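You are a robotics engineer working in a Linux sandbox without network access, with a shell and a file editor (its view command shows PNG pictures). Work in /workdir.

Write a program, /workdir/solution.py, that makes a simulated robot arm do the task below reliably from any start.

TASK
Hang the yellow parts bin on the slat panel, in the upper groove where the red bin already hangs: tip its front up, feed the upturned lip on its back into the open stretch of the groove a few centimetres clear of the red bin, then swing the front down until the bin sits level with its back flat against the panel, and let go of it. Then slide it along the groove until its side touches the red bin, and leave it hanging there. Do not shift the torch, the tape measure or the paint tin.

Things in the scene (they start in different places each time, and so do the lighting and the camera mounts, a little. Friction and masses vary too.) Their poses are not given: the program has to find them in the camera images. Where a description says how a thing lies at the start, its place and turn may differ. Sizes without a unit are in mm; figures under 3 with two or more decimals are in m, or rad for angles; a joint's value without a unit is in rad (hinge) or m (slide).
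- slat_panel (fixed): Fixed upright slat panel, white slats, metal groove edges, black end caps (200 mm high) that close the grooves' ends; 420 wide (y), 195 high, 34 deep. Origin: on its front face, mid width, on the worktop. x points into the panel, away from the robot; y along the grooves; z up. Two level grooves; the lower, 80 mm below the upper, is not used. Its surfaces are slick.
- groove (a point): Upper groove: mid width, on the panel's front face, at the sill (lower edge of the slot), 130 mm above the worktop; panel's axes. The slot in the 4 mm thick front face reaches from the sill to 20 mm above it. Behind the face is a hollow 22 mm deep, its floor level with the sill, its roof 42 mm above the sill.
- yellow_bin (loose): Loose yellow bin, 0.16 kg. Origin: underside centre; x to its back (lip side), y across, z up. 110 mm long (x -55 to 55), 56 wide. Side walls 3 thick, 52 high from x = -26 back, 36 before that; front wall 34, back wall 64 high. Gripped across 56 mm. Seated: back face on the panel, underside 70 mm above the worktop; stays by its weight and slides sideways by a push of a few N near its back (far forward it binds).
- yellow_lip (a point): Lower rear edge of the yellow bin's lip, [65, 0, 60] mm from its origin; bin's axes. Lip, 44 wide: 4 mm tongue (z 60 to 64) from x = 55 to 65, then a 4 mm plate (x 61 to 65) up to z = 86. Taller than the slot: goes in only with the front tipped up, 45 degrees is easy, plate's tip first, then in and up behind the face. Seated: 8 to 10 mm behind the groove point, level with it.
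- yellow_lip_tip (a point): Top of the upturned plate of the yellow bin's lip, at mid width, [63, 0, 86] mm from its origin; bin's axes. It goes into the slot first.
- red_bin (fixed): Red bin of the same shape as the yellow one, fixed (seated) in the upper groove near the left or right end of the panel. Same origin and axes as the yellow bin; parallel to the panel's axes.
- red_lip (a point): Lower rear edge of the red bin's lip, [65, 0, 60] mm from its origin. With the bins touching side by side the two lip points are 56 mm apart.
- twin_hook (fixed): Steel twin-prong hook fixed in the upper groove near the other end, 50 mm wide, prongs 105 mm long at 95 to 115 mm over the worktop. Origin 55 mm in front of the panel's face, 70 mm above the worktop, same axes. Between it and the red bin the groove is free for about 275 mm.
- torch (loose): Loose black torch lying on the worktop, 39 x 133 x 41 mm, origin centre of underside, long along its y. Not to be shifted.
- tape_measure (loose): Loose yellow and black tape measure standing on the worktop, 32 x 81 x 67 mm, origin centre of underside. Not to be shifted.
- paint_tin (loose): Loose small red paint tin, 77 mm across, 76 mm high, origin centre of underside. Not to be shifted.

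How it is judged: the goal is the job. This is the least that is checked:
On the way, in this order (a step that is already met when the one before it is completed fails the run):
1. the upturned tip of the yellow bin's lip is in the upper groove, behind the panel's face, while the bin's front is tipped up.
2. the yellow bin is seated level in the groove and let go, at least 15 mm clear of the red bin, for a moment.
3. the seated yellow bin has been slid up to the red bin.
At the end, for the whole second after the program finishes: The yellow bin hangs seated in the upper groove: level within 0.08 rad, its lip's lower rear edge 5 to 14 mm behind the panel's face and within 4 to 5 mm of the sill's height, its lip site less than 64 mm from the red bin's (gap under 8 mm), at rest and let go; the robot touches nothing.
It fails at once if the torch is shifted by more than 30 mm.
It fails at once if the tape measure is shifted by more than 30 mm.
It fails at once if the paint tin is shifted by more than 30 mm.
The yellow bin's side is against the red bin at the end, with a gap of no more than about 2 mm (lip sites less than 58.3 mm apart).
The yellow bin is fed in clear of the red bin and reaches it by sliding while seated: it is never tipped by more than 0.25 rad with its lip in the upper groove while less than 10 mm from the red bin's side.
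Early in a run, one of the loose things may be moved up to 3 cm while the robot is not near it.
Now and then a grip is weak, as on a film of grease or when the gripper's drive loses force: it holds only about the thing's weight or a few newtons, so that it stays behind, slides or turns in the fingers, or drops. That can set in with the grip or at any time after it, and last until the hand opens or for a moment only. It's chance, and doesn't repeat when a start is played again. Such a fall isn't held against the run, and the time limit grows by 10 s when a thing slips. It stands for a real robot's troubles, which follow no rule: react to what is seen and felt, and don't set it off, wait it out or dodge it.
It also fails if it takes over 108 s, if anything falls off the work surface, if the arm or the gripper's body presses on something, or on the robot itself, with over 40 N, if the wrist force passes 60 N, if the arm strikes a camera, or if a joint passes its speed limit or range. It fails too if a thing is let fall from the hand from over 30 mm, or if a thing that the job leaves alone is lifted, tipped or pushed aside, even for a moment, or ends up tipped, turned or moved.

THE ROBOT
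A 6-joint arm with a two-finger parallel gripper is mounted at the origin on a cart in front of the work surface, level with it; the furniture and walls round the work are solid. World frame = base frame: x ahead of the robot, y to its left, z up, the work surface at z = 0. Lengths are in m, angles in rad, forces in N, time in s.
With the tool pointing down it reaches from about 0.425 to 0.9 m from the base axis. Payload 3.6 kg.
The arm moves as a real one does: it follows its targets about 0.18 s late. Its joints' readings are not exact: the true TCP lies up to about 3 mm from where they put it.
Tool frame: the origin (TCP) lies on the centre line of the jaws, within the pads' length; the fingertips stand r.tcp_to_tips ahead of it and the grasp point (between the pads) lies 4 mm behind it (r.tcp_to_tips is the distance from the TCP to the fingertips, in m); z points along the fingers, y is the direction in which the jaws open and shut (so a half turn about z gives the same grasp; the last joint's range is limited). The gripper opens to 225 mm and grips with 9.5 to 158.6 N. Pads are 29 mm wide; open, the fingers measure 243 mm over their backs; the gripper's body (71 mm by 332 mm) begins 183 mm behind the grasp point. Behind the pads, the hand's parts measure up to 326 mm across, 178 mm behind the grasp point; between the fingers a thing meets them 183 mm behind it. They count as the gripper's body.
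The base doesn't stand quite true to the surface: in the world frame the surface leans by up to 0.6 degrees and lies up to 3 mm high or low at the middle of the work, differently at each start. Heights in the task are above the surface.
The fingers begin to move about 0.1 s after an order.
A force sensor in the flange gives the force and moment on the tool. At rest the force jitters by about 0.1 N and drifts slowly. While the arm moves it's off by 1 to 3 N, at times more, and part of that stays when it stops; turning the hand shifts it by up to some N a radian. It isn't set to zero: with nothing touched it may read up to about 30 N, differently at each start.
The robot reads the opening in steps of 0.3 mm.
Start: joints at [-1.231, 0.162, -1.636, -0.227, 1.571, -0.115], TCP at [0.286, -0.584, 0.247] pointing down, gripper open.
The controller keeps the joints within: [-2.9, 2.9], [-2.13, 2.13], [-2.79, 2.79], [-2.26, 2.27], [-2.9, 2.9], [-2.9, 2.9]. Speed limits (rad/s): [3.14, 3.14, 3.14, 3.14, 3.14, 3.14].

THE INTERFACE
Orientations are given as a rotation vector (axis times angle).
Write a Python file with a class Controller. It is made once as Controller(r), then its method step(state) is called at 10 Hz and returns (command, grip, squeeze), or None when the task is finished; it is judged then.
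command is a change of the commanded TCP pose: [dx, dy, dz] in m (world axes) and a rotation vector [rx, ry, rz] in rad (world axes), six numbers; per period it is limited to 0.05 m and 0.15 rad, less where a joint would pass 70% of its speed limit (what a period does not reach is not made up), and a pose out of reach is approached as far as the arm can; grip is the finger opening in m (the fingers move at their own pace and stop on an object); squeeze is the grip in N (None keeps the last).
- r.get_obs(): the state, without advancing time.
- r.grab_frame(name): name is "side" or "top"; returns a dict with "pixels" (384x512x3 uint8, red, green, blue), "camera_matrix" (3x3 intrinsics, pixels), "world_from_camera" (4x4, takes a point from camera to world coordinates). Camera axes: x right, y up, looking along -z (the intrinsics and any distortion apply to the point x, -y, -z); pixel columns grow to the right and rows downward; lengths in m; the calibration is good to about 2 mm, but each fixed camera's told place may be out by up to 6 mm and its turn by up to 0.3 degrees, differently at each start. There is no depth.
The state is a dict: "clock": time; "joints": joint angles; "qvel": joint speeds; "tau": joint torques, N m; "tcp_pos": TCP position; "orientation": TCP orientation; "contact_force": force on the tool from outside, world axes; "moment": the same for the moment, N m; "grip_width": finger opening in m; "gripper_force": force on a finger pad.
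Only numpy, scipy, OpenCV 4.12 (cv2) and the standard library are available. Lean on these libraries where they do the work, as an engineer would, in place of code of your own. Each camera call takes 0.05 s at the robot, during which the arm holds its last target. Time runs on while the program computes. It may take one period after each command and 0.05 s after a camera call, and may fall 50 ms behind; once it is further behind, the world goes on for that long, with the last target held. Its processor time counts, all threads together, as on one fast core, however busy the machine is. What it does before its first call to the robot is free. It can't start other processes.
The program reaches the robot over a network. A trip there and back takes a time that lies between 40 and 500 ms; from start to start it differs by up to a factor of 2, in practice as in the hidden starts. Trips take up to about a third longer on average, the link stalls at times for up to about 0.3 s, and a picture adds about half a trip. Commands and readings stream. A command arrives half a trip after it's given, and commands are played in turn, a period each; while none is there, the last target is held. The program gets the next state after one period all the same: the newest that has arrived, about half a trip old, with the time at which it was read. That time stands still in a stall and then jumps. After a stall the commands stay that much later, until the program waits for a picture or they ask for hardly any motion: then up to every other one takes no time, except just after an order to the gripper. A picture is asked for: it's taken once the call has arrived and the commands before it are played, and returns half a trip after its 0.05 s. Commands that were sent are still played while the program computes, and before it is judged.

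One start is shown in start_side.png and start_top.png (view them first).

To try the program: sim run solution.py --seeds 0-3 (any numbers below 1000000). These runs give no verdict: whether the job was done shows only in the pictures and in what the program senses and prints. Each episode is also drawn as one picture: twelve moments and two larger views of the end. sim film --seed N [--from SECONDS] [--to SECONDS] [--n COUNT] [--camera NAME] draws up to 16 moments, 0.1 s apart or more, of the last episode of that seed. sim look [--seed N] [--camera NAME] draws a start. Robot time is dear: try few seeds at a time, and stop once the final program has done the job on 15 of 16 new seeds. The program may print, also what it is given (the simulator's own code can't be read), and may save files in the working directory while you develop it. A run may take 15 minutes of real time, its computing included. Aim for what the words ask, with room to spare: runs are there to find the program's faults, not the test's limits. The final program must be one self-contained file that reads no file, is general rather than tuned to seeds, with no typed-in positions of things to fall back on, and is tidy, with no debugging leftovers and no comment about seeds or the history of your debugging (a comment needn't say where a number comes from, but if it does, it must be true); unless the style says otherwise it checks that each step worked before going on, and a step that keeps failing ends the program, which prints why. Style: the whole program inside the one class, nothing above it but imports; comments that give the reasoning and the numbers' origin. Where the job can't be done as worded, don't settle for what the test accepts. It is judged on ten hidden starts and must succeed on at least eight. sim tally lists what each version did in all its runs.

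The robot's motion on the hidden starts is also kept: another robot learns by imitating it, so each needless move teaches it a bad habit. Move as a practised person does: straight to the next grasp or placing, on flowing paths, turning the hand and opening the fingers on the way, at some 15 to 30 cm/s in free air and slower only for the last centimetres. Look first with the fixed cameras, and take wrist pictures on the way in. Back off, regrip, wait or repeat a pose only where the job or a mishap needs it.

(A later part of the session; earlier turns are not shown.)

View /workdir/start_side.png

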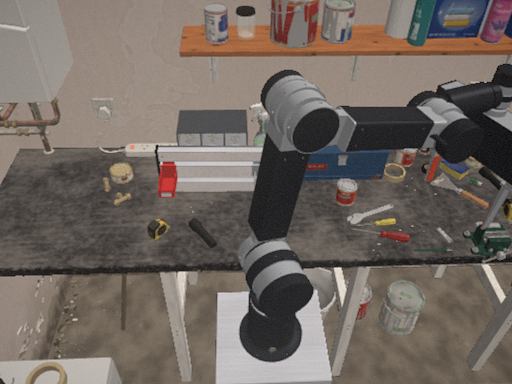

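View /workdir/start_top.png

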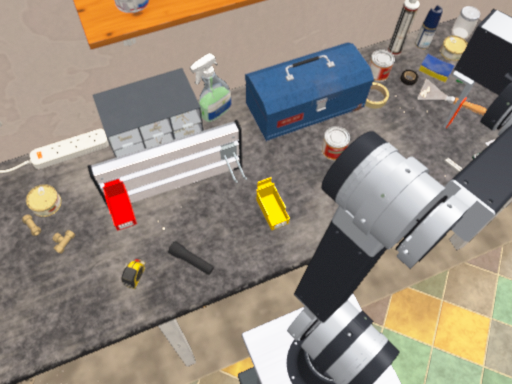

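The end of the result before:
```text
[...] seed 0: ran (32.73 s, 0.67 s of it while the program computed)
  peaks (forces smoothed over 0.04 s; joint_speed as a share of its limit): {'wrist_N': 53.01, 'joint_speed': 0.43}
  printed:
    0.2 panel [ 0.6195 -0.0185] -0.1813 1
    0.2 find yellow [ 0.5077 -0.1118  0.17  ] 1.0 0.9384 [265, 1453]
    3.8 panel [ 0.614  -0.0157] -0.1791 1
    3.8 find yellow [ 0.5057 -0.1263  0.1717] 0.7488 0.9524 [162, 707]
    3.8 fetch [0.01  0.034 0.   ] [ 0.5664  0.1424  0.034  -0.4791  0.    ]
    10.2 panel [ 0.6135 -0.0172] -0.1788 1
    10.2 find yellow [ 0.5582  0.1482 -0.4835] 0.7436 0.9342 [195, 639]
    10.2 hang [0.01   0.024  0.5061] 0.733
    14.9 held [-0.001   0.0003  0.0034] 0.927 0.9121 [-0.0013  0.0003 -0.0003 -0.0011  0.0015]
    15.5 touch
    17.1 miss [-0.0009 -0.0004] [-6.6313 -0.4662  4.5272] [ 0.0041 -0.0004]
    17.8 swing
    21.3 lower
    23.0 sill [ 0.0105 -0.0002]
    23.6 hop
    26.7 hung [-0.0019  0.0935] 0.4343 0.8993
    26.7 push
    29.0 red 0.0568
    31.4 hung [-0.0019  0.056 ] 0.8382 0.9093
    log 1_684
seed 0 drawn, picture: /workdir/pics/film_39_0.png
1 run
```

```bash
cd /workdir; cat > tr.py <<'E'
import pickle,glob,sys,numpy as np
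from scipy.spatial.transform import Rotation as Rot
np.set_printoptions(precision=1,suppress=True,linewidth=200,floatmode='fixed')
l,pics,notes,P=pickle.load(open(glob.glob(f'L/r{sys.argv[1]}_*')[0],'rb'));a,b=map(float,sys.argv[2:4]);z=None
for i,(s,h,g) in enumerate(l):
    if a<=s['clock']<=b:
        F=s['contact_force']@P[:3,:3];M=s['moment']@P[:3,:3]
        if z is None:z=F;m=M
        R=Rot.from_rotvec(s['orientation']).as_matrix()
        print('%.2f'%s['clock'],(s['tcp_pos']-P[:3,3])@P[:3,:3]*1e3,'%.1f'%np.degrees(np.arcsin(R[2,0])),'|',(h[:3]-P[:3,3])@P[:3,:3]*1e3,'%.1f'%np.degrees(h[4]),'F',F-z,'w %.1f %.1f'%(s['grip_width']*1e3,s['gripper_force']),*[n[1][0] for n in notes if n[0]==i])
E
python3 tr.py 1 5 32
```

View /workdir/pics/film_39_0.png

```text
5.03 [ -77.3 -120.8   90.9] 0.0 | [ -77.3 -123.1   36.0] 0.0 F [0.0 0.0 0.0] w 75.9 0.0
5.12 [ -76.9 -121.3   74.8] 0.0 | [ -77.3 -123.1   34.0] 0.0 F [-2.5 -0.3 -1.3] w 75.9 0.0
5.23 [ -77.0 -121.4   59.1] -0.0 | [ -77.3 -123.1   34.0] 0.0 F [-0.1 -0.6 -1.0] w 75.9 0.0
5.31 [ -77.2 -121.4   50.3] -0.0 | [ -77.3 -123.1   34.0] 0.0 F [-0.1 -0.4 -2.2] w 75.9 0.0
5.42 [ -77.4 -121.5   40.7] -0.0 | [ -77.3 -123.1   34.0] 0.0 F [-1.2  0.6 -1.5] w 75.9 0.0
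5.52 [ -77.4 -121.9   36.9] -0.0 | [ -77.3 -123.1   34.0] 0.0 F [-1.2 -0.2 -0.3] w 75.9 0.0
5.62 [ -77.1 -122.5   35.2] 0.0 | [ -77.3 -123.1   34.0] 0.0 F [-1.2  0.4 -0.2] w 75.6 0.0
5.72 [ -77.0 -122.7   34.8] 0.1 | [ -77.3 -123.1   34.0] 0.0 F [-0.5  0.4  0.1] w 65.6 0.0
5.82 [ -76.9 -123.0   34.8] 0.1 | [ -77.3 -123.1   34.0] 0.0 F [-0.8  1.2  0.8] w 56.0 39.7
5.92 [ -76.9 -123.1   34.7] 0.1 | [ -77.4 -123.1   36.3] 0.0 F [-1.0  1.5  2.0] w 56.0 39.8
6.03 [ -76.8 -123.2   34.8] 0.1 | [ -79.1 -123.1   42.7] 0.0 F [-1.1  1.7  2.8] w 56.0 39.8
6.12 [ -76.8 -123.2   34.7] 0.1 | [ -84.9 -123.1   52.0] 0.0 F [-1.3  1.8  3.7] w 56.0 39.8
6.22 [ -76.8 -123.2   34.8] 0.1 | [ -96.0 -123.1   62.4] 0.0 F [-1.2  1.9  3.4] w 56.0 39.8
6.32 [ -77.1 -123.3   34.8] 0.1 | [-112.3 -123.1   73.3] 0.0 F [ 0.3 -0.8 -1.4] w 56.0 39.8
6.42 [ -81.3 -122.8   37.0] -0.2 | [-130.9 -123.1   83.0] 0.0 F [-1.1  0.2 -5.0] w 56.0 39.8
6.53 [ -84.9 -122.9   45.2] -0.2 | [-146.1 -122.5   89.9] 0.0 F [-1.1 -0.7 -4.4] w 56.0 39.8
6.62 [ -89.8 -123.7   57.4] 0.1 | [-158.9 -118.5   95.6] 0.0 F [ 1.3  0.1 -1.5] w 56.0 39.8
6.73 [-103.5 -123.9   69.2] 0.2 | [-170.1 -110.5  100.7] 0.0 F [ 0.3 -0.3 -1.9] w 56.0 39.8
6.83 [-118.1 -123.8   78.4] 0.2 | [-179.9  -97.9  105.1] 0.0 F [ 0.9  0.2 -1.5] w 56.0 39.8
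6.92 [-132.6 -123.3   86.1] 0.2 | [-188.2  -79.8  108.8] 0.0 F [-2.5 -0.0 -0.7] w 56.0 39.8
7.03 [-148.0 -120.6   93.4] 0.2 | [-193.8  -58.7  111.3] 0.0 F [-0.7 -0.4 -1.8] w 56.0 39.8
7.12 [-160.3 -116.0   99.0] 0.2 | [-197.2  -36.9  112.9] 0.0 F [-1.5 -0.3 -0.8] w 56.0 39.8
7.22 [-170.9 -106.0  103.8] 0.2 | [-199.1  -14.7  113.7] 0.0 F [-0.6 -0.2 -2.2] w 56.0 39.8
7.32 [-179.2  -92.5  107.5] 0.2 | [-199.7    7.7  114.0] 0.0 F [-0.3  0.8 -1.7] w 56.0 39.8
7.42 [-186.6  -72.4  110.9] 0.2 | [-199.5   30.1  114.0] 0.0 F [-2.1  1.7 -1.4] w 56.0 39.8
7.53 [-191.3  -51.8  112.9] 0.2 | [-198.2   52.5  113.7] 0.0 F [ 0.3  2.4 -1.3] w 56.0 39.8
7.62 [-195.7  -30.1  112.9] 0.1 | [-195.4   74.8  113.3] 0.0 F [-0.1  2.2 -4.6] w 56.0 39.8
7.72 [-199.4  -10.0  112.6] -0.0 | [-190.6   96.8  112.5] 0.0 F [-1.0  3.4 -2.9] w 56.0 39.8
7.82 [-201.8   12.0  112.2] -0.2 | [-183.2  116.6  111.4] 0.0 F [ 0.5  4.0 -2.2] w 56.0 39.8
7.93 [-202.7   37.5  111.2] -0.4 | [-173.9  131.4  109.9] 0.0 F [-0.6  5.5 -1.1] w 56.0 39.8
8.03 [-200.5   57.6  111.2] -0.4 | [-163.2  141.1  108.2] 0.0 F [ 0.3  3.5 -3.5] w 56.0 39.8
8.12 [-196.6   79.2  110.8] -0.4 | [-151.2  146.7  106.2] 0.0 F [-0.6  3.9 -1.3] w 56.0 39.8
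8.22 [-190.6   99.2  110.0] -0.4 | [-137.1  148.7  104.0] 0.0 F [ 0.0  5.4 -0.9] w 56.0 39.8
8.31 [-184.1  113.5  109.1] -0.4 | [-119.4  148.7   99.7] 0.0 F [ 0.9  4.7 -2.2] w 56.0 39.8
8.43 [-173.1  128.6  107.4] -0.4 | [-102.8  148.7   91.9] 0.0 F [ 1.1  4.9 -1.3] w 56.0 39.8
8.53 [-161.9  136.9  105.6] -0.4 | [-90.5 148.7  81.6] 0.0 F [ 0.6  6.6 -2.7] w 56.0 39.8
8.62 [-150.1  141.5  103.7] -0.4 | [-81.7 148.7  68.4] 0.0 F [ 1.5  3.5 -2.5] w 56.0 39.8
8.72 [-135.6  145.2  100.5] -0.4 | [-76.8 148.6  53.9] 0.0 F [1.6 4.9 0.2] w 56.0 39.8
8.82 [-118.4  146.7   94.3] -0.3 | [-75.1 148.6  42.9] 0.0 F [ 2.4  5.2 -2.9] w 56.0 39.8
8.90 [-107.7  147.0   88.1] -0.3 | [-74.8 148.6  36.6] 0.0 F [ 3.1  3.6 -1.3] w 56.0 39.8
9.03 [-93.7 147.2  74.4] -0.3 | [-74.8 148.6  34.0] 0.0 F [ 2.7  2.6 -0.5] w 56.0 12.2
9.12 [-86.6 147.3  62.8] -0.3 | [-74.8 148.6  34.0] 0.0 F [ 1.7  3.4 -2.5] w 56.0 12.0
9.22 [-78.9 148.3  52.5] -0.1 | [-74.8 148.6  34.0] 0.0 F [ 2.1  4.1 -4.0] w 56.0 12.0
9.32 [-75.2 148.9  45.2] 0.1 | [-74.8 148.6  34.0] 0.0 F [ 3.2  4.9 -2.4] w 56.0 12.0
9.43 [-74.7 149.0  39.2] 0.1 | [-74.8 148.6  34.0] 0.0 F [ 2.1  4.7 -2.4] w 56.0 12.0
9.53 [-74.6 149.0  36.7] 0.0 | [-74.8 148.6  34.0] 0.0 F [ 2.3  4.6 -2.7] w 56.0 12.0
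9.62 [-74.0 149.1  36.2] 0.1 | [-74.8 148.6  34.0] 0.0 F [0.2 3.7 7.5] w 56.0 11.9
9.73 [-74.2 149.1  35.4] 0.1 | [-74.8 148.6  34.0] 0.0 F [ 2.5  4.1 -0.2] w 66.5 0.0
9.82 [-74.7 148.9  34.8] 0.0 | [-74.8 148.7  33.9] 0.4 F [ 2.4  4.3 -0.2] w 74.5 0.0 find panel find torch hang
10.44 [-74.6 148.5  34.5] 0.0 | [-74.7 148.7  33.5] 1.4 F [2.1 4.5 0.4] w 75.9 0.0
10.53 [-74.6 148.5  34.5] 0.1 | [-74.7 148.8  32.9] 3.1 F [2.3 4.5 0.1] w 75.9 0.0
10.63 [-74.5 148.4  34.5] 0.1 | [-74.7 148.9  32.1] 5.5 F [2.7 4.3 0.3] w 75.9 0.0
10.73 [-74.0 147.3  34.4] 0.4 | [-74.6 149.0  31.1] 8.4 F [ 2.7  4.6 -0.1] w 75.9 0.0
10.84 [-73.3 146.2  34.1] 1.3 | [-74.6 149.2  30.1] 11.3 F [ 2.7  4.0 -0.5] w 75.9 0.0
10.93 [-73.3 146.1  33.4] 2.6 | [-74.5 149.3  29.1] 14.1 F [ 3.0  3.9 -0.7] w 75.9 0.0
11.05 [-73.0 146.2  32.3] 5.0 | [-74.5 149.4  28.2] 16.9 F [ 3.7  4.8 -0.4] w 75.9 0.0
11.15 [-72.9 146.4  31.0] 7.6 | [-74.5 149.5  27.3] 19.6 F [ 1.9  4.4 -1.1] w 75.9 0.0
11.24 [-73.0 146.6  30.0] 10.0 | [-74.4 149.6  26.4] 22.2 F [ 2.2  4.8 -1.1] w 75.9 0.0
11.34 [-72.9 146.8  29.0] 12.6 | [-74.4 149.8  25.5] 24.6 F [ 2.1  4.5 -1.5] w 75.9 0.0
11.44 [-72.8 146.9  28.0] 15.3 | [-74.3 149.8  24.9] 26.5 F [ 2.6  3.6 -2.7] w 75.9 0.0
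11.55 [-72.8 147.1  26.9] 18.2 | [-74.3 149.9  24.4] 27.9 F [ 2.5  4.4 -1.9] w 75.9 0.0
11.65 [-72.8 147.2  26.0] 20.8 | [-74.3 149.9  24.1] 28.7 F [ 3.0  4.3 -1.3] w 75.9 0.0
11.72 [-72.8 147.2  25.5] 22.7 | [-74.3 150.0  24.0] 29.0 F [ 2.9  3.8 -1.7] w 75.9 0.0
11.83 [-73.0 147.3  24.8] 25.0 | [-74.3 150.0  24.0] 29.0 F [ 2.3  3.9 -3.0] w 75.9 0.0
11.94 [-73.2 147.3  24.4] 26.8 | [-74.3 150.0  24.0] 29.0 F [ 3.4  4.5 -3.2] w 75.9 0.0
12.04 [-73.3 147.3  24.2] 28.0 | [-74.3 150.0  24.0] 29.0 F [ 2.7  4.1 -3.5] w 75.9 0.0
12.14 [-73.4 147.5  24.2] 28.6 | [-74.3 150.0  24.0] 29.0 F [ 3.3  4.0 -3.5] w 75.9 0.0
12.25 [-73.6 148.2  24.4] 28.9 | [-74.3 150.0  24.0] 29.0 F [ 2.9  4.8 -3.1] w 75.6 0.0
12.34 [-73.7 148.7  24.5] 29.0 | [-74.3 150.0  24.0] 29.0 F [ 2.9  4.7 -3.0] w 66.8 0.0
12.43 [-73.9 149.1  24.6] 29.0 | [-74.3 150.0  24.0] 29.0 F [ 2.2  5.1 -3.2] w 56.0 9.5
12.54 [-74.0 149.3  24.6] 29.1 | [-75.4 149.9  25.1] 28.7 F [ 3.5  3.8 -3.2] w 56.0 39.9
12.64 [-74.1 149.5  24.6] 29.1 | [-78.3 149.8  28.1] 27.8 F [ 3.5  3.7 -2.8] w 56.0 39.9
12.72 [-74.1 149.6  24.6] 29.1 | [-82.5 149.4  32.8] 26.4 F [ 3.5  3.7 -2.7] w 56.0 39.9
12.84 [-74.1 149.6  24.6] 29.1 | [-87.2 148.4  38.7] 24.5 F [ 3.6  3.7 -2.5] w 56.0 39.9
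12.93 [-74.6 149.4  24.8] 29.0 | [-91.8 146.8  45.6] 22.2 F [ 4.4  2.7 -5.4] w 56.0 39.9
13.04 [-78.1 150.4  25.8] 28.2 | [-96.0 144.3  53.3] 19.5 F [ 3.6  4.5 -5.9] w 56.0 39.9
13.13 [-81.0 150.5  29.2] 27.2 | [-99.3 141.2  60.8] 16.7 F [ 3.0  4.4 -5.3] w 56.0 39.9
13.25 [-86.1 149.4  34.8] 25.3 | [-101.7  137.7   68.0] 13.9 F [ 3.5  5.3 -5.1] w 56.0 39.9
13.33 [-92.2 147.0  38.0] 23.4 | [-103.4  133.9   75.2] 11.0 F [ 1.7  4.0 -5.9] w 56.0 39.9
13.43 [-97.7 144.4  43.5] 20.9 | [-104.5  129.5   82.3] 8.0 F [ 1.2  4.8 -4.0] w 56.0 39.9
13.53 [-101.3  141.9   50.2] 18.3 | [-105.0  124.8   89.5] 4.9 F [ 1.3  5.7 -5.3] w 56.0 39.9
13.63 [-104.2  138.9   57.1] 15.5 | [-105.0  119.6   96.9] 1.7 F [ 1.0  4.2 -4.8] w 56.0 39.9
13.74 [-106.6  135.2   64.3] 12.4 | [-104.9  114.2  104.5] -1.7 F [ 0.5  4.2 -3.3] w 56.0 39.9
13.84 [-108.0  131.2   71.1] 9.4 | [-104.6  108.8  112.1] -5.0 F [ 0.4  3.3 -3.0] w 56.0 39.9
13.93 [-108.8  127.6   76.8] 6.9 | [-104.1  104.3  118.5] -7.8 F [ 0.5  2.7 -2.8] w 56.0 39.9
14.05 [-109.1  121.7   85.6] 2.9 | [-103.4  100.7  123.6] -10.1 F [ 0.2  4.4 -2.6] w 56.0 39.9
14.12 [-109.1  117.9   91.1] 0.5 | [-102.6   98.0  127.4] -11.7 F [ 0.7  4.0 -2.1] w 56.0 39.9
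14.23 [-108.8  112.3  100.1] -3.0 | [-101.5   96.5  129.6] -12.7 F [ 0.3  3.2 -4.0] w 56.0 39.9
14.32 [-107.4  108.5  108.8] -5.3 | [-100.4   96.0  130.2] -13.0 F [0.9 3.2 0.2] w 56.0 39.9
14.44 [-106.7  103.3  117.5] -8.5 | [-100.4   96.0  130.2] -13.0 F [ 1.1  3.3 -2.4] w 56.0 39.9
14.54 [-106.2  100.1  122.3] -10.4 | [-100.4   96.0  130.2] -13.0 F [ 1.2  2.6 -1.0] w 56.0 39.9
14.64 [-105.5   97.9  125.7] -11.8 | [-98.8  96.0 130.3] -13.0 F [ 1.2  2.4 -1.1] w 56.0 39.9 held
15.06 [-101.0   95.9  130.3] -12.9 | [-94.9  96.0 130.4] -13.0 F [ 0.1  3.2 -0.8] w 56.0 39.9
15.16 [-100.6   95.8  130.5] -12.9 | [-90.8  96.0 130.5] -13.0 F [-0.1  3.0 -1.0] w 56.0 39.9
15.25 [-100.2   95.7  130.5] -13.0 | [-86.7  96.0 130.7] -13.0 F [-0.1  3.0 -0.7] w 56.0 39.9
15.36 [-98.6  95.7 130.7] -13.0 | [-84.4  96.0 130.8] -13.0 F [-0.2  2.5 -1.2] w 56.0 39.9
15.46 [-95.6  95.8 130.8] -13.0 | [-83.4  96.0 130.8] -13.0 F [ 0.0  3.5 -0.4] w 56.0 39.9 touch
15.56 [-92.0  95.9 131.0] -12.9 | [-82.4  96.0 130.8] -13.0 F [ 0.1  2.0 -0.7] w 56.0 39.9
15.65 [-88.7  95.9 131.1] -12.9 | [-81.4  96.0 130.8] -13.0 F [ 1.3  2.3 -1.0] w 56.0 39.9
15.74 [-86.0  96.0 131.2] -13.0 | [-80.4  96.0 130.8] -13.0 F [ 1.3  3.1 -0.4] w 56.0 39.9
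15.87 [-83.9  96.0 131.2] -13.0 | [-79.4  96.0 130.8] -13.0 F [ 0.1  3.3 -0.9] w 56.0 39.9
15.93 [-83.1  96.1 131.2] -13.0 | [-78.4  96.0 130.8] -13.0 F [ 0.2  3.2 -0.9] w 56.0 39.9
16.06 [-81.8  96.1 131.3] -13.0 | [-77.4  96.0 130.8] -13.0 F [ 0.4  2.9 -0.7] w 56.0 39.9
16.17 [-80.7  96.1 131.2] -13.0 | [-76.4  96.0 130.8] -13.0 F [-0.0  2.8 -0.7] w 56.0 39.9
16.26 [-79.8  96.2 131.2] -13.0 | [-75.4  96.0 130.8] -13.0 F [ 0.2  2.8 -0.7] w 56.0 39.9
16.36 [-78.8  96.2 131.3] -13.0 | [-74.4  96.0 130.8] -13.0 F [ 0.1  2.6 -0.6] w 56.0 39.9
16.40 [-78.4  96.2 131.3] -13.0 | [-73.4  96.0 130.8] -13.0 F [-0.5  2.4 -0.6] w 56.0 39.9
16.56 [-76.8  96.2 131.3] -13.0 | [-72.4  96.0 130.8] -13.0 F [-0.0  2.7 -0.9] w 56.0 39.9
16.66 [-75.9  96.2 131.2] -13.0 | [-71.4  96.0 130.8] -13.0 F [-0.1  3.0 -0.7] w 56.0 39.9
16.75 [-75.1  96.3 131.3] -13.0 | [-70.4  96.0 130.8] -13.0 F [-0.3  3.1 -0.7] w 56.0 39.9
16.85 [-74.2  96.3 131.3] -13.0 | [-69.4  96.0 130.8] -13.0 F [ 0.1  3.2 -0.6] w 56.0 39.9
16.96 [-73.1  95.9 131.2] -12.9 | [-68.4  96.0 130.8] -13.0 F [ 0.1  2.5 -0.9] w 56.0 39.9
17.06 [-72.4  95.9 131.1] -13.0 | [-69.3  96.0 132.4] -13.0 F [-6.4  2.3  3.5] w 56.0 39.9 miss
17.14 [-72.4  95.9 130.8] -13.1 | [-70.5  96.0 135.0] -13.0 F [-13.1   2.0   7.8] w 56.0 39.9
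17.26 [-72.2  96.0 130.5] -13.2 | [-70.7  96.0 137.7] -13.0 F [-19.1   4.6   9.8] w 56.0 40.0
17.35 [-71.9  96.1 130.1] -13.2 | [-68.9  96.0 139.8] -13.0 F [-20.4   3.6   9.6] w 56.0 40.0
17.45 [-71.7  96.1 130.6] -13.3 | [-67.0  96.0 142.0] -13.0 F [-17.5   1.9   8.1] w 56.0 40.0
17.56 [-71.5  96.0 131.3] -13.3 | [-65.1  96.0 144.1] -13.0 F [-6.9  2.6  1.8] w 56.0 40.0
17.63 [-71.3  96.1 132.1] -13.3 | [-63.8  96.0 145.5] -13.0 F [-0.5  3.1 -1.4] w 56.0 40.0
17.75 [-70.6  95.7 134.4] -13.3 | [-63.8  96.0 145.3] -12.9 F [-0.4  2.7 -1.6] w 56.0 40.0 swing
17.83 [-69.1  95.6 137.3] -13.2 | [-63.6  96.0 144.8] -12.4 F [ 0.1  3.3 -0.8] w 56.0 40.0
17.96 [-66.6  95.6 141.4] -13.1 | [-63.4  96.0 144.0] -11.7 F [-0.1  3.5 -0.2] w 56.0 40.0
18.06 [-64.9  95.8 144.0] -13.0 | [-63.1  96.0 142.9] -10.8 F [ 0.5  2.9 -0.4] w 56.0 40.0
18.15 [-64.1  95.8 145.0] -12.9 | [-62.7  96.0 141.5] -9.5 F [-0.2  2.6 -1.9] w 56.0 40.0
18.26 [-63.5  95.5 146.6] -12.7 | [-62.2  96.0 139.8] -8.1 F [ 0.4  2.8 -1.5] w 56.0 40.0
18.36 [-61.2  95.4 147.7] -12.0 | [-61.6  96.0 137.9] -6.4 F [1.1 2.9 0.7] w 56.0 40.0
18.45 [-61.2  94.7 146.2] -11.3 | [-61.0  96.0 135.7] -4.5 F [ 0.1  2.9 -0.7] w 56.0 40.0
18.55 [-61.2  93.7 144.3] -10.4 | [-60.3  96.0 133.4] -2.5 F [ 0.1  2.8 -0.4] w 56.0 40.0
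18.64 [-60.8  93.5 142.9] -9.3 | [-59.5  96.0 130.8] -0.3 F [-0.0  3.3 -0.9] w 56.0 40.0
18.76 [-60.1  93.5 141.0] -7.6 | [-58.7  96.0 128.2] 2.0 F [ 0.5  2.8 -0.4] w 56.0 40.0
18.85 [-59.5  93.4 139.1] -6.1 | [-57.8  96.0 125.5] 4.4 F [ 0.1  3.3 -1.3] w 56.0 40.0
18.96 [-58.7  93.5 136.7] -4.0 | [-56.8  96.0 122.7] 6.8 F [ 0.6  3.2 -1.2] w 56.0 40.0
19.07 [-57.8  93.5 134.1] -1.8 | [-55.8  96.0 119.9] 9.2 F [-0.4  2.3 -1.7] w 56.0 40.0
19.15 [-57.1  93.6 131.9] 0.0 | [-54.8  96.0 117.2] 11.6 F [ 0.1  2.0 -1.3] w 56.0 40.0
19.25 [-56.2  93.6 129.2] 2.3 | [-53.8  96.0 114.6] 14.0 F [-0.8  2.6 -1.7] w 56.0 40.0
19.36 [-55.1  93.6 126.1] 4.8 | [-52.7  96.0 112.1] 16.3 F [ 0.0  2.1 -3.7] w 56.0 40.0
19.46 [-54.0  93.7 123.4] 7.3 | [-51.7  96.0 109.7] 18.5 F [-0.0  3.0 -3.6] w 56.0 40.0
19.56 [-52.2  93.8 123.3] 10.0 | [-50.7  96.0 107.6] 20.5 F [ 0.7  2.5 -2.2] w 56.0 40.0
19.65 [-50.6  94.0 122.3] 12.3 | [-49.7  96.0 105.6] 22.4 F [ 0.2  3.5 -2.5] w 56.0 40.0
19.76 [-49.5  94.1 119.7] 14.9 | [-48.8  96.0 103.9] 24.1 F [ 0.1  2.5 -3.3] w 56.0 40.0
19.87 [-48.4  94.1 116.9] 17.3 | [-48.0  96.0 102.4] 25.5 F [ 0.1  1.7 -4.4] w 56.0 40.0
19.96 [-47.4  94.1 114.7] 19.3 | [-47.3  96.0 101.2] 26.8 F [ 0.7  2.5 -3.3] w 56.0 40.0
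20.06 [-46.6  94.2 112.5] 21.3 | [-46.8  96.0 100.2] 27.7 F [-2.1  2.6 -3.7] w 56.0 40.0
20.16 [-46.0  94.3 110.4] 23.0 | [-46.3  96.0  99.6] 28.4 F [-4.3  1.8 -2.3] w 56.0 40.0
20.25 [-45.5  94.4 108.7] 24.5 | [-46.1  96.0  99.1] 28.9 F [-6.0  2.4 -2.6] w 56.0 40.0
20.35 [-45.0  94.5 107.2] 25.9 | [-46.0  96.0  99.0] 29.0 F [-6.9  2.4 -2.6] w 56.0 40.0
20.46 [-44.4  94.5 106.0] 27.2 | [-46.0  96.0  99.0] 29.0 F [-7.3  2.7 -2.7] w 56.0 40.0
20.56 [-44.1  94.5 105.1] 28.1 | [-46.0  96.0  99.0] 29.0 F [-8.4  2.5 -2.3] w 56.0 40.0
20.66 [-44.1  94.5 104.2] 28.7 | [-46.0  96.0  99.0] 29.0 F [-10.8   2.0  -2.2] w 56.0 40.0
20.74 [-44.2  94.5 103.7] 29.0 | [-46.0  96.0  99.0] 29.0 F [-12.8   1.9  -1.9] w 56.0 40.0
20.86 [-44.2  94.5 103.5] 29.2 | [-46.0  96.0  99.0] 29.0 F [-13.7   1.6  -0.5] w 56.0 40.0
20.94 [-44.3  94.6 103.5] 29.3 | [-46.0  96.0  99.0] 29.0 F [-13.9   1.5  -0.8] w 56.0 40.0
21.04 [-44.2  94.6 103.5] 29.3 | [-46.0  96.0  99.0] 29.0 F [-13.9   1.7  -0.9] w 56.0 40.0
21.17 [-44.3  94.6 103.5] 29.3 | [-46.0  96.0  99.0] 29.0 F [-13.8   1.8  -1.1] w 56.0 40.0
21.26 [-44.3  94.5 103.4] 29.3 | [-46.0  96.0  98.2] 29.0 F [-13.6   1.7  -1.2] w 56.0 40.0 lower
21.36 [-44.2  94.6 103.5] 29.3 | [-46.0  96.0  97.4] 29.0 F [-13.6   1.9  -1.1] w 56.0 40.0
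21.46 [-44.3  94.6 103.4] 29.3 | [-46.0  96.0  96.6] 29.0 F [-13.7   2.0  -1.3] w 56.0 40.0
21.56 [-44.3  94.5 103.4] 29.3 | [-46.0  96.0  95.8] 29.0 F [-14.8   1.6  -0.1] w 56.0 40.0
21.66 [-44.3  94.6 103.1] 29.3 | [-46.0  96.0  95.0] 29.0 F [-14.6   2.4  -0.8] w 56.0 40.0
21.74 [-44.3  94.6 102.6] 29.3 | [-46.0  96.0  94.2] 29.0 F [-14.4   2.3  -0.7] w 56.0 40.0
21.85 [-44.3  94.6 101.8] 29.3 | [-46.0  96.0  93.4] 29.0 F [-13.9   2.4  -0.3] w 56.0 40.0
21.96 [-44.3  94.6 100.9] 29.3 | [-46.0  96.0  92.6] 29.0 F [-14.3   2.8  -0.6] w 56.0 40.0
22.05 [-44.3  94.6 100.2] 29.3 | [-46.0  96.0  91.8] 29.0 F [-14.7   2.3  -0.5] w 56.0 40.0
22.14 [-44.3  94.5  99.4] 29.3 | [-46.0  96.0  91.0] 29.0 F [-14.4   2.4  -0.7] w 56.0 40.0
22.15 [-44.3  94.6  99.4] 29.3 | [-46.0  96.0  90.2] 29.0 F [-14.8   2.4  -1.0] w 56.0 40.0
22.36 [-44.3  94.6  97.7] 29.3 | [-46.0  96.0  89.4] 29.0 F [-15.0   2.7  -0.6] w 56.0 40.0
22.46 [-44.3  94.6  96.9] 29.3 | [-46.0  96.0  88.6] 29.0 F [-14.8   2.7  -0.8] w 56.0 40.0
22.57 [-44.3  94.6  96.3] 29.3 | [-46.0  96.0  87.8] 29.0 F [-14.8   2.2  -0.4] w 56.0 40.0
22.65 [-44.3  94.6  95.7] 29.3 | [-46.0  96.0  87.0] 29.0 F [-15.2   2.1  -0.5] w 56.0 40.0
22.76 [-44.3  94.6  94.9] 29.3 | [-46.0  96.0  87.0] 29.0 F [-15.3   2.2  -0.4] w 56.0 40.0
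22.85 [-44.3  94.6  94.2] 29.3 | [-46.0  96.0  87.0] 29.0 F [-14.8   2.6  -0.7] w 56.0 40.0
22.96 [-44.3  94.6  93.4] 29.3 | [-46.0  96.0  93.4] 29.0 F [-23.9   0.9   7.4] w 56.0 40.0 sill
23.06 [-44.3  94.6  93.3] 29.4 | [-46.0  96.0  93.4] 29.0 F [-35.8  -1.6  18.2] w 56.0 40.0
23.16 [-44.3  94.5  93.2] 29.5 | [-46.0  96.0  93.4] 29.0 F [-43.9  -2.8  25.6] w 56.0 40.0
23.26 [-44.3  94.6  93.2] 29.5 | [-46.0  96.0  93.4] 29.0 F [-37.6  -2.2  16.3] w 56.0 40.0
23.34 [-44.9  94.1  93.7] 29.4 | [-46.0  96.0  93.4] 29.0 F [ 3.8  2.6 -5.6] w 56.0 40.0
23.46 [-45.7  93.8  94.3] 29.2 | [-46.0  96.0  93.4] 29.0 F [12.8  5.8 -5.7] w 56.0 40.0
23.56 [-46.0  93.7  94.5] 29.2 | [-46.0  96.0  94.1] 28.9 F [-0.5  1.2 -4.2] w 56.2 0.0 hop
23.67 [-46.3  93.5  94.2] 29.1 | [-46.2  96.0  95.9] 28.4 F [ 1.4  2.4 -3.2] w 67.3 0.0
23.76 [-46.8  94.0  93.6] 29.0 | [-46.4  96.0  99.1] 27.7 F [ 1.7  3.0 -3.1] w 74.5 0.0
23.87 [-46.4  94.6  93.8] 29.0 | [-46.8  96.0 103.3] 26.7 F [ 1.5  2.9 -3.4] w 75.9 0.0
23.96 [-46.2  94.9  94.4] 28.9 | [-47.1  96.0 107.8] 25.7 F [ 2.1  2.9 -3.8] w 75.9 0.0
24.06 [-46.2  94.9  95.9] 28.6 | [-47.5  96.0 112.3] 24.7 F [ 1.3  2.9 -4.7] w 75.9 0.0
24.06 [-46.2  94.9  95.9] 28.6 | [-47.8  96.0 117.0] 23.6 F [ 1.3  2.9 -4.7] w 75.9 0.0
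24.06 [-46.2  94.9  95.9] 28.6 | [-48.2  96.0 121.8] 22.5 F [ 1.3  2.9 -4.7] w 75.9 0.0
24.36 [-47.3  96.7 105.7] 26.5 | [-48.6  96.0 126.8] 21.4 F [ 1.5  2.8 -2.4] w 75.9 0.0
24.46 [-47.5  96.8 107.9] 26.1 | [-49.0  96.0 132.0] 20.2 F [ 0.6  2.3 -3.6] w 75.9 0.0
24.54 [-47.8  96.8 109.4] 25.6 | [-49.4  96.0 137.4] 18.9 F [ 0.9  2.7 -3.5] w 75.9 0.0
24.66 [-48.1  96.8 113.4] 24.6 | [-49.7  96.0 141.6] 18.0 F [ 0.7  3.5 -3.2] w 75.9 0.0
24.74 [-48.3  96.9 117.0] 23.8 | [-49.9  96.0 144.1] 17.4 F [ 0.3  1.9 -3.3] w 75.9 0.0
24.86 [-48.7  96.9 122.4] 22.5 | [-50.0  96.0 145.0] 17.2 F [ 1.7  3.2 -3.3] w 75.9 0.0
24.96 [-49.0  96.9 127.4] 21.4 | [-49.5  96.5 145.1] 16.9 F [ 0.9  3.4 -3.2] w 75.9 0.0
25.05 [-49.4  96.9 132.1] 20.3 | [-47.9  97.9 145.4] 16.2 F [ 1.4  2.9 -3.1] w 75.9 0.0
25.17 [-49.8  96.9 137.8] 19.0 | [-45.3 100.3 145.5] 14.8 F [ 1.5  2.5 -2.2] w 75.9 0.0
25.26 [-50.2  96.8 141.3] 18.3 | [-42.1 103.2 145.2] 13.3 F [ 1.8  2.0 -1.8] w 75.9 0.0
25.36 [-50.5  96.8 143.8] 17.7 | [-38.6 106.4 144.0] 11.5 F [ 0.6  2.9 -1.9] w 75.9 0.0
25.46 [-50.3  97.1 144.9] 17.3 | [-34.8 109.9 140.9] 9.6 F [ 0.0  3.2 -2.5] w 70.6 0.0
25.55 [-49.6  97.4 145.2] 16.8 | [-31.0 113.4 134.8] 7.7 F [ 0.1  2.4 -2.6] w 59.3 0.0
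25.66 [-47.5  98.7 145.6] 15.9 | [-28.4 115.7 126.1] 6.4 F [-0.7  3.2 -2.9] w 44.6 0.0
25.77 [-44.2 101.1 147.6] 14.7 | [-27.3 116.8 116.3] 5.9 F [ 0.2  3.1 -1.6] w 30.5 0.0
25.84 [-41.2 103.4 149.1] 13.8 | [-27.0 117.0 110.1] 5.7 F [ 0.3  2.2 -0.5] w 26.9 0.0
25.95 [-37.3 106.8 148.1] 12.0 | [-27.0 117.0 108.0] 5.7 F [ 0.7  2.7 -0.1] w 26.0 0.0
26.05 [-33.6 110.2 144.8] 10.2 | [-27.0 117.0 108.0] 5.7 F [ 0.3  1.9 -0.2] w 26.0 0.0
26.17 [-29.8 113.6 137.8] 8.3 | [-27.0 117.0 108.0] 5.7 F [ 1.3  2.8 -0.6] w 26.0 0.0
26.26 [-27.9 115.5 129.4] 7.2 | [-27.0 117.0 108.0] 5.7 F [ 1.5  2.9 -0.6] w 26.0 0.0
26.36 [-28.3 116.1 118.9] 6.2 | [-27.0 114.8 108.0] 5.7 F [ 1.6  1.7 -1.2] w 26.0 0.0 hung push
26.82 [-26.2 116.9 109.4] 5.8 | [-27.0 110.8 108.0] 5.7 F [ 0.3  2.5 -0.8] w 26.0 0.0
26.92 [-26.0 116.9 109.4] 5.9 | [-27.0 106.8 108.0] 5.7 F [ 0.3  2.6 -0.9] w 26.0 0.0
26.92 [-26.0 116.9 109.4] 5.9 | [-27.0 102.8 108.0] 5.7 F [ 0.3  2.6 -0.9] w 26.0 0.0
27.10 [-25.3 115.9 109.6] 5.9 | [-27.0  98.8 108.0] 5.7 F [ 0.8  3.6 -1.1] w 26.0 0.0
27.22 [-25.0 113.1 109.0] 5.9 | [-27.0  94.8 108.0] 5.7 F [ 0.6  2.7 -0.8] w 26.0 0.0
27.32 [-26.1 111.0 107.3] 5.7 | [-27.0  90.8 108.0] 5.7 F [ 1.0  4.2 -0.9] w 26.0 0.0
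27.42 [-26.9 108.4 106.1] 5.6 | [-27.0  86.8 108.0] 5.7 F [ 1.7  4.4 -1.8] w 26.0 1.3
27.52 [-27.1 104.8 106.5] 5.6 | [-27.0  82.8 108.0] 5.7 F [ 1.1  4.5 -1.5] w 26.0 0.4
27.62 [-27.1 101.2 107.1] 5.7 | [-27.0  78.9 108.0] 5.7 F [ 0.4  4.4 -1.4] w 26.0 0.4
27.73 [-27.0  96.9 107.7] 5.7 | [-27.0  76.0 108.0] 5.7 F [-0.0  4.1 -2.0] w 26.0 0.4
27.82 [-26.9  92.9 108.1] 5.8 | [-27.0  75.2 108.0] 5.7 F [ 0.4  4.1 -1.6] w 26.0 0.4
27.92 [-26.9  89.3 108.3] 5.8 | [-27.0  74.4 108.0] 5.7 F [ 1.0  3.6 -1.9] w 26.0 0.4
28.02 [-26.8  84.9 108.4] 5.8 | [-27.0  73.6 108.0] 5.7 F [ 0.9  4.4 -1.4] w 26.0 0.4
28.11 [-26.8  81.6 108.5] 5.8 | [-27.0  72.8 108.0] 5.7 F [ 0.5  3.8 -1.8] w 26.0 0.4
28.23 [-26.8  77.6 108.5] 5.8 | [-27.0  72.0 108.0] 5.7 F [ 0.1  3.5 -2.1] w 26.0 0.4
28.32 [-26.8  75.9 108.5] 5.8 | [-27.0  71.2 108.0] 5.7 F [ 0.6  3.9 -1.6] w 26.0 0.4
28.42 [-26.8  74.9 108.5] 5.8 | [-27.0  70.4 108.0] 5.7 F [ 0.3  3.9 -1.3] w 26.0 0.4
28.42 [-26.8  74.9 108.5] 5.8 | [-27.0  69.6 108.0] 5.7 F [ 0.3  3.9 -1.3] w 26.0 0.4
28.42 [-26.8  74.9 108.5] 5.8 | [-27.0  68.8 108.0] 5.7 F [ 0.3  3.9 -1.3] w 26.0 0.4
28.72 [-26.8  72.3 108.5] 5.8 | [-27.0  68.0 108.0] 5.7 F [ 1.1  4.5 -1.7] w 26.0 0.4
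28.82 [-26.8  71.8 108.5] 5.8 | [-27.0  67.2 108.0] 5.7 F [ 1.8  5.9 -2.9] w 26.0 1.3
28.92 [-26.8  71.8 108.6] 5.8 | [-27.0  66.4 108.0] 5.7 F [ 3.0  8.4 -3.6] w 26.0 2.5
29.02 [-26.8  71.8 108.7] 5.8 | [-27.0  66.4 108.0] 5.7 F [ 3.5 11.4 -3.9] w 26.0 3.8 red
29.12 [-26.9  71.7 108.7] 5.8 | [-27.0  66.4 108.0] 5.7 F [ 4.5 13.2 -4.5] w 26.0 4.9
29.23 [-27.0  71.7 108.7] 5.8 | [-27.0  66.4 108.0] 5.7 F [ 4.8 15.3 -5.3] w 26.0 6.2
29.32 [-27.0  71.7 108.8] 5.8 | [-27.0  66.4 108.0] 5.7 F [ 5.6 17.9 -5.4] w 26.0 7.3
29.43 [-27.1  71.6 108.9] 5.8 | [-27.0  66.4 108.0] 5.7 F [ 6.3 20.5 -6.1] w 26.3 8.6
29.52 [-27.1  71.6 109.0] 5.8 | [-27.0  66.4 108.0] 5.7 F [ 6.7 21.8 -6.7] w 26.3 9.2
29.62 [-27.1  71.6 108.9] 5.8 | [-27.0  66.4 108.0] 5.7 F [ 6.9 22.2 -6.8] w 26.3 9.4
29.73 [-27.1  71.6 109.0] 5.8 | [-27.0  66.4 108.0] 5.7 F [ 7.1 22.3 -6.7] w 26.3 9.4
29.82 [-27.1  71.6 109.0] 5.8 | [-27.0  68.3 108.1] 5.7 F [ 6.9 22.4 -6.7] w 26.3 9.4
29.93 [-27.1  71.6 109.0] 5.8 | [-27.0  73.0 110.1] 5.7 F [ 7.2 22.2 -6.9] w 26.3 9.4
30.02 [-27.1  71.6 109.0] 5.8 | [-27.0  75.7 115.4] 5.7 F [ 7.1 22.4 -6.7] w 26.3 9.4
30.12 [-27.1  71.6 108.9] 5.8 | [-27.3  76.0 124.5] 5.6 F [ 7.1 22.4 -6.8] w 26.3 9.4
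30.15 [-27.1  71.6 109.0] 5.8 | [-28.6  76.0 137.0] 5.1 F [ 7.0 22.1 -6.8] w 26.3 9.4
30.15 [-27.1  71.6 109.0] 5.8 | [-30.5  76.0 150.5] 4.5 F [ 7.0 22.1 -6.8] w 26.3 9.4
30.43 [-28.3  72.0 109.7] 5.7 | [-32.4  76.0 163.2] 3.8 F [ 2.1  5.5 -4.0] w 26.0 1.3
30.52 [-28.9  72.1 112.1] 5.6 | [-33.8  76.0 172.6] 3.3 F [ 0.5  2.4 -2.3] w 26.0 0.0
30.62 [-28.4  73.6 119.6] 5.6 | [-34.7  76.0 178.1] 3.0 F [-0.2  2.0 -3.0] w 26.0 0.0
30.72 [-28.6  74.1 129.0] 5.3 | [-35.0  76.0 180.0] 2.9 F [-1.1  3.3 -2.6] w 26.0 0.0
30.82 [-29.6  74.0 141.0] 4.9 | [-35.0  76.0 180.0] 2.9 F [ 0.6  2.5 -0.9] w 26.0 0.0
30.93 [-31.2  73.7 155.5] 4.2 | [-35.0  76.0 180.0] 2.9 F [0.4 2.4 0.2] w 26.0 0.0
31.02 [-32.4  73.5 164.4] 3.8 | [-35.0  76.0 180.0] 2.9 F [ 0.2  3.1 -0.0] w 26.0 0.0 hung
```

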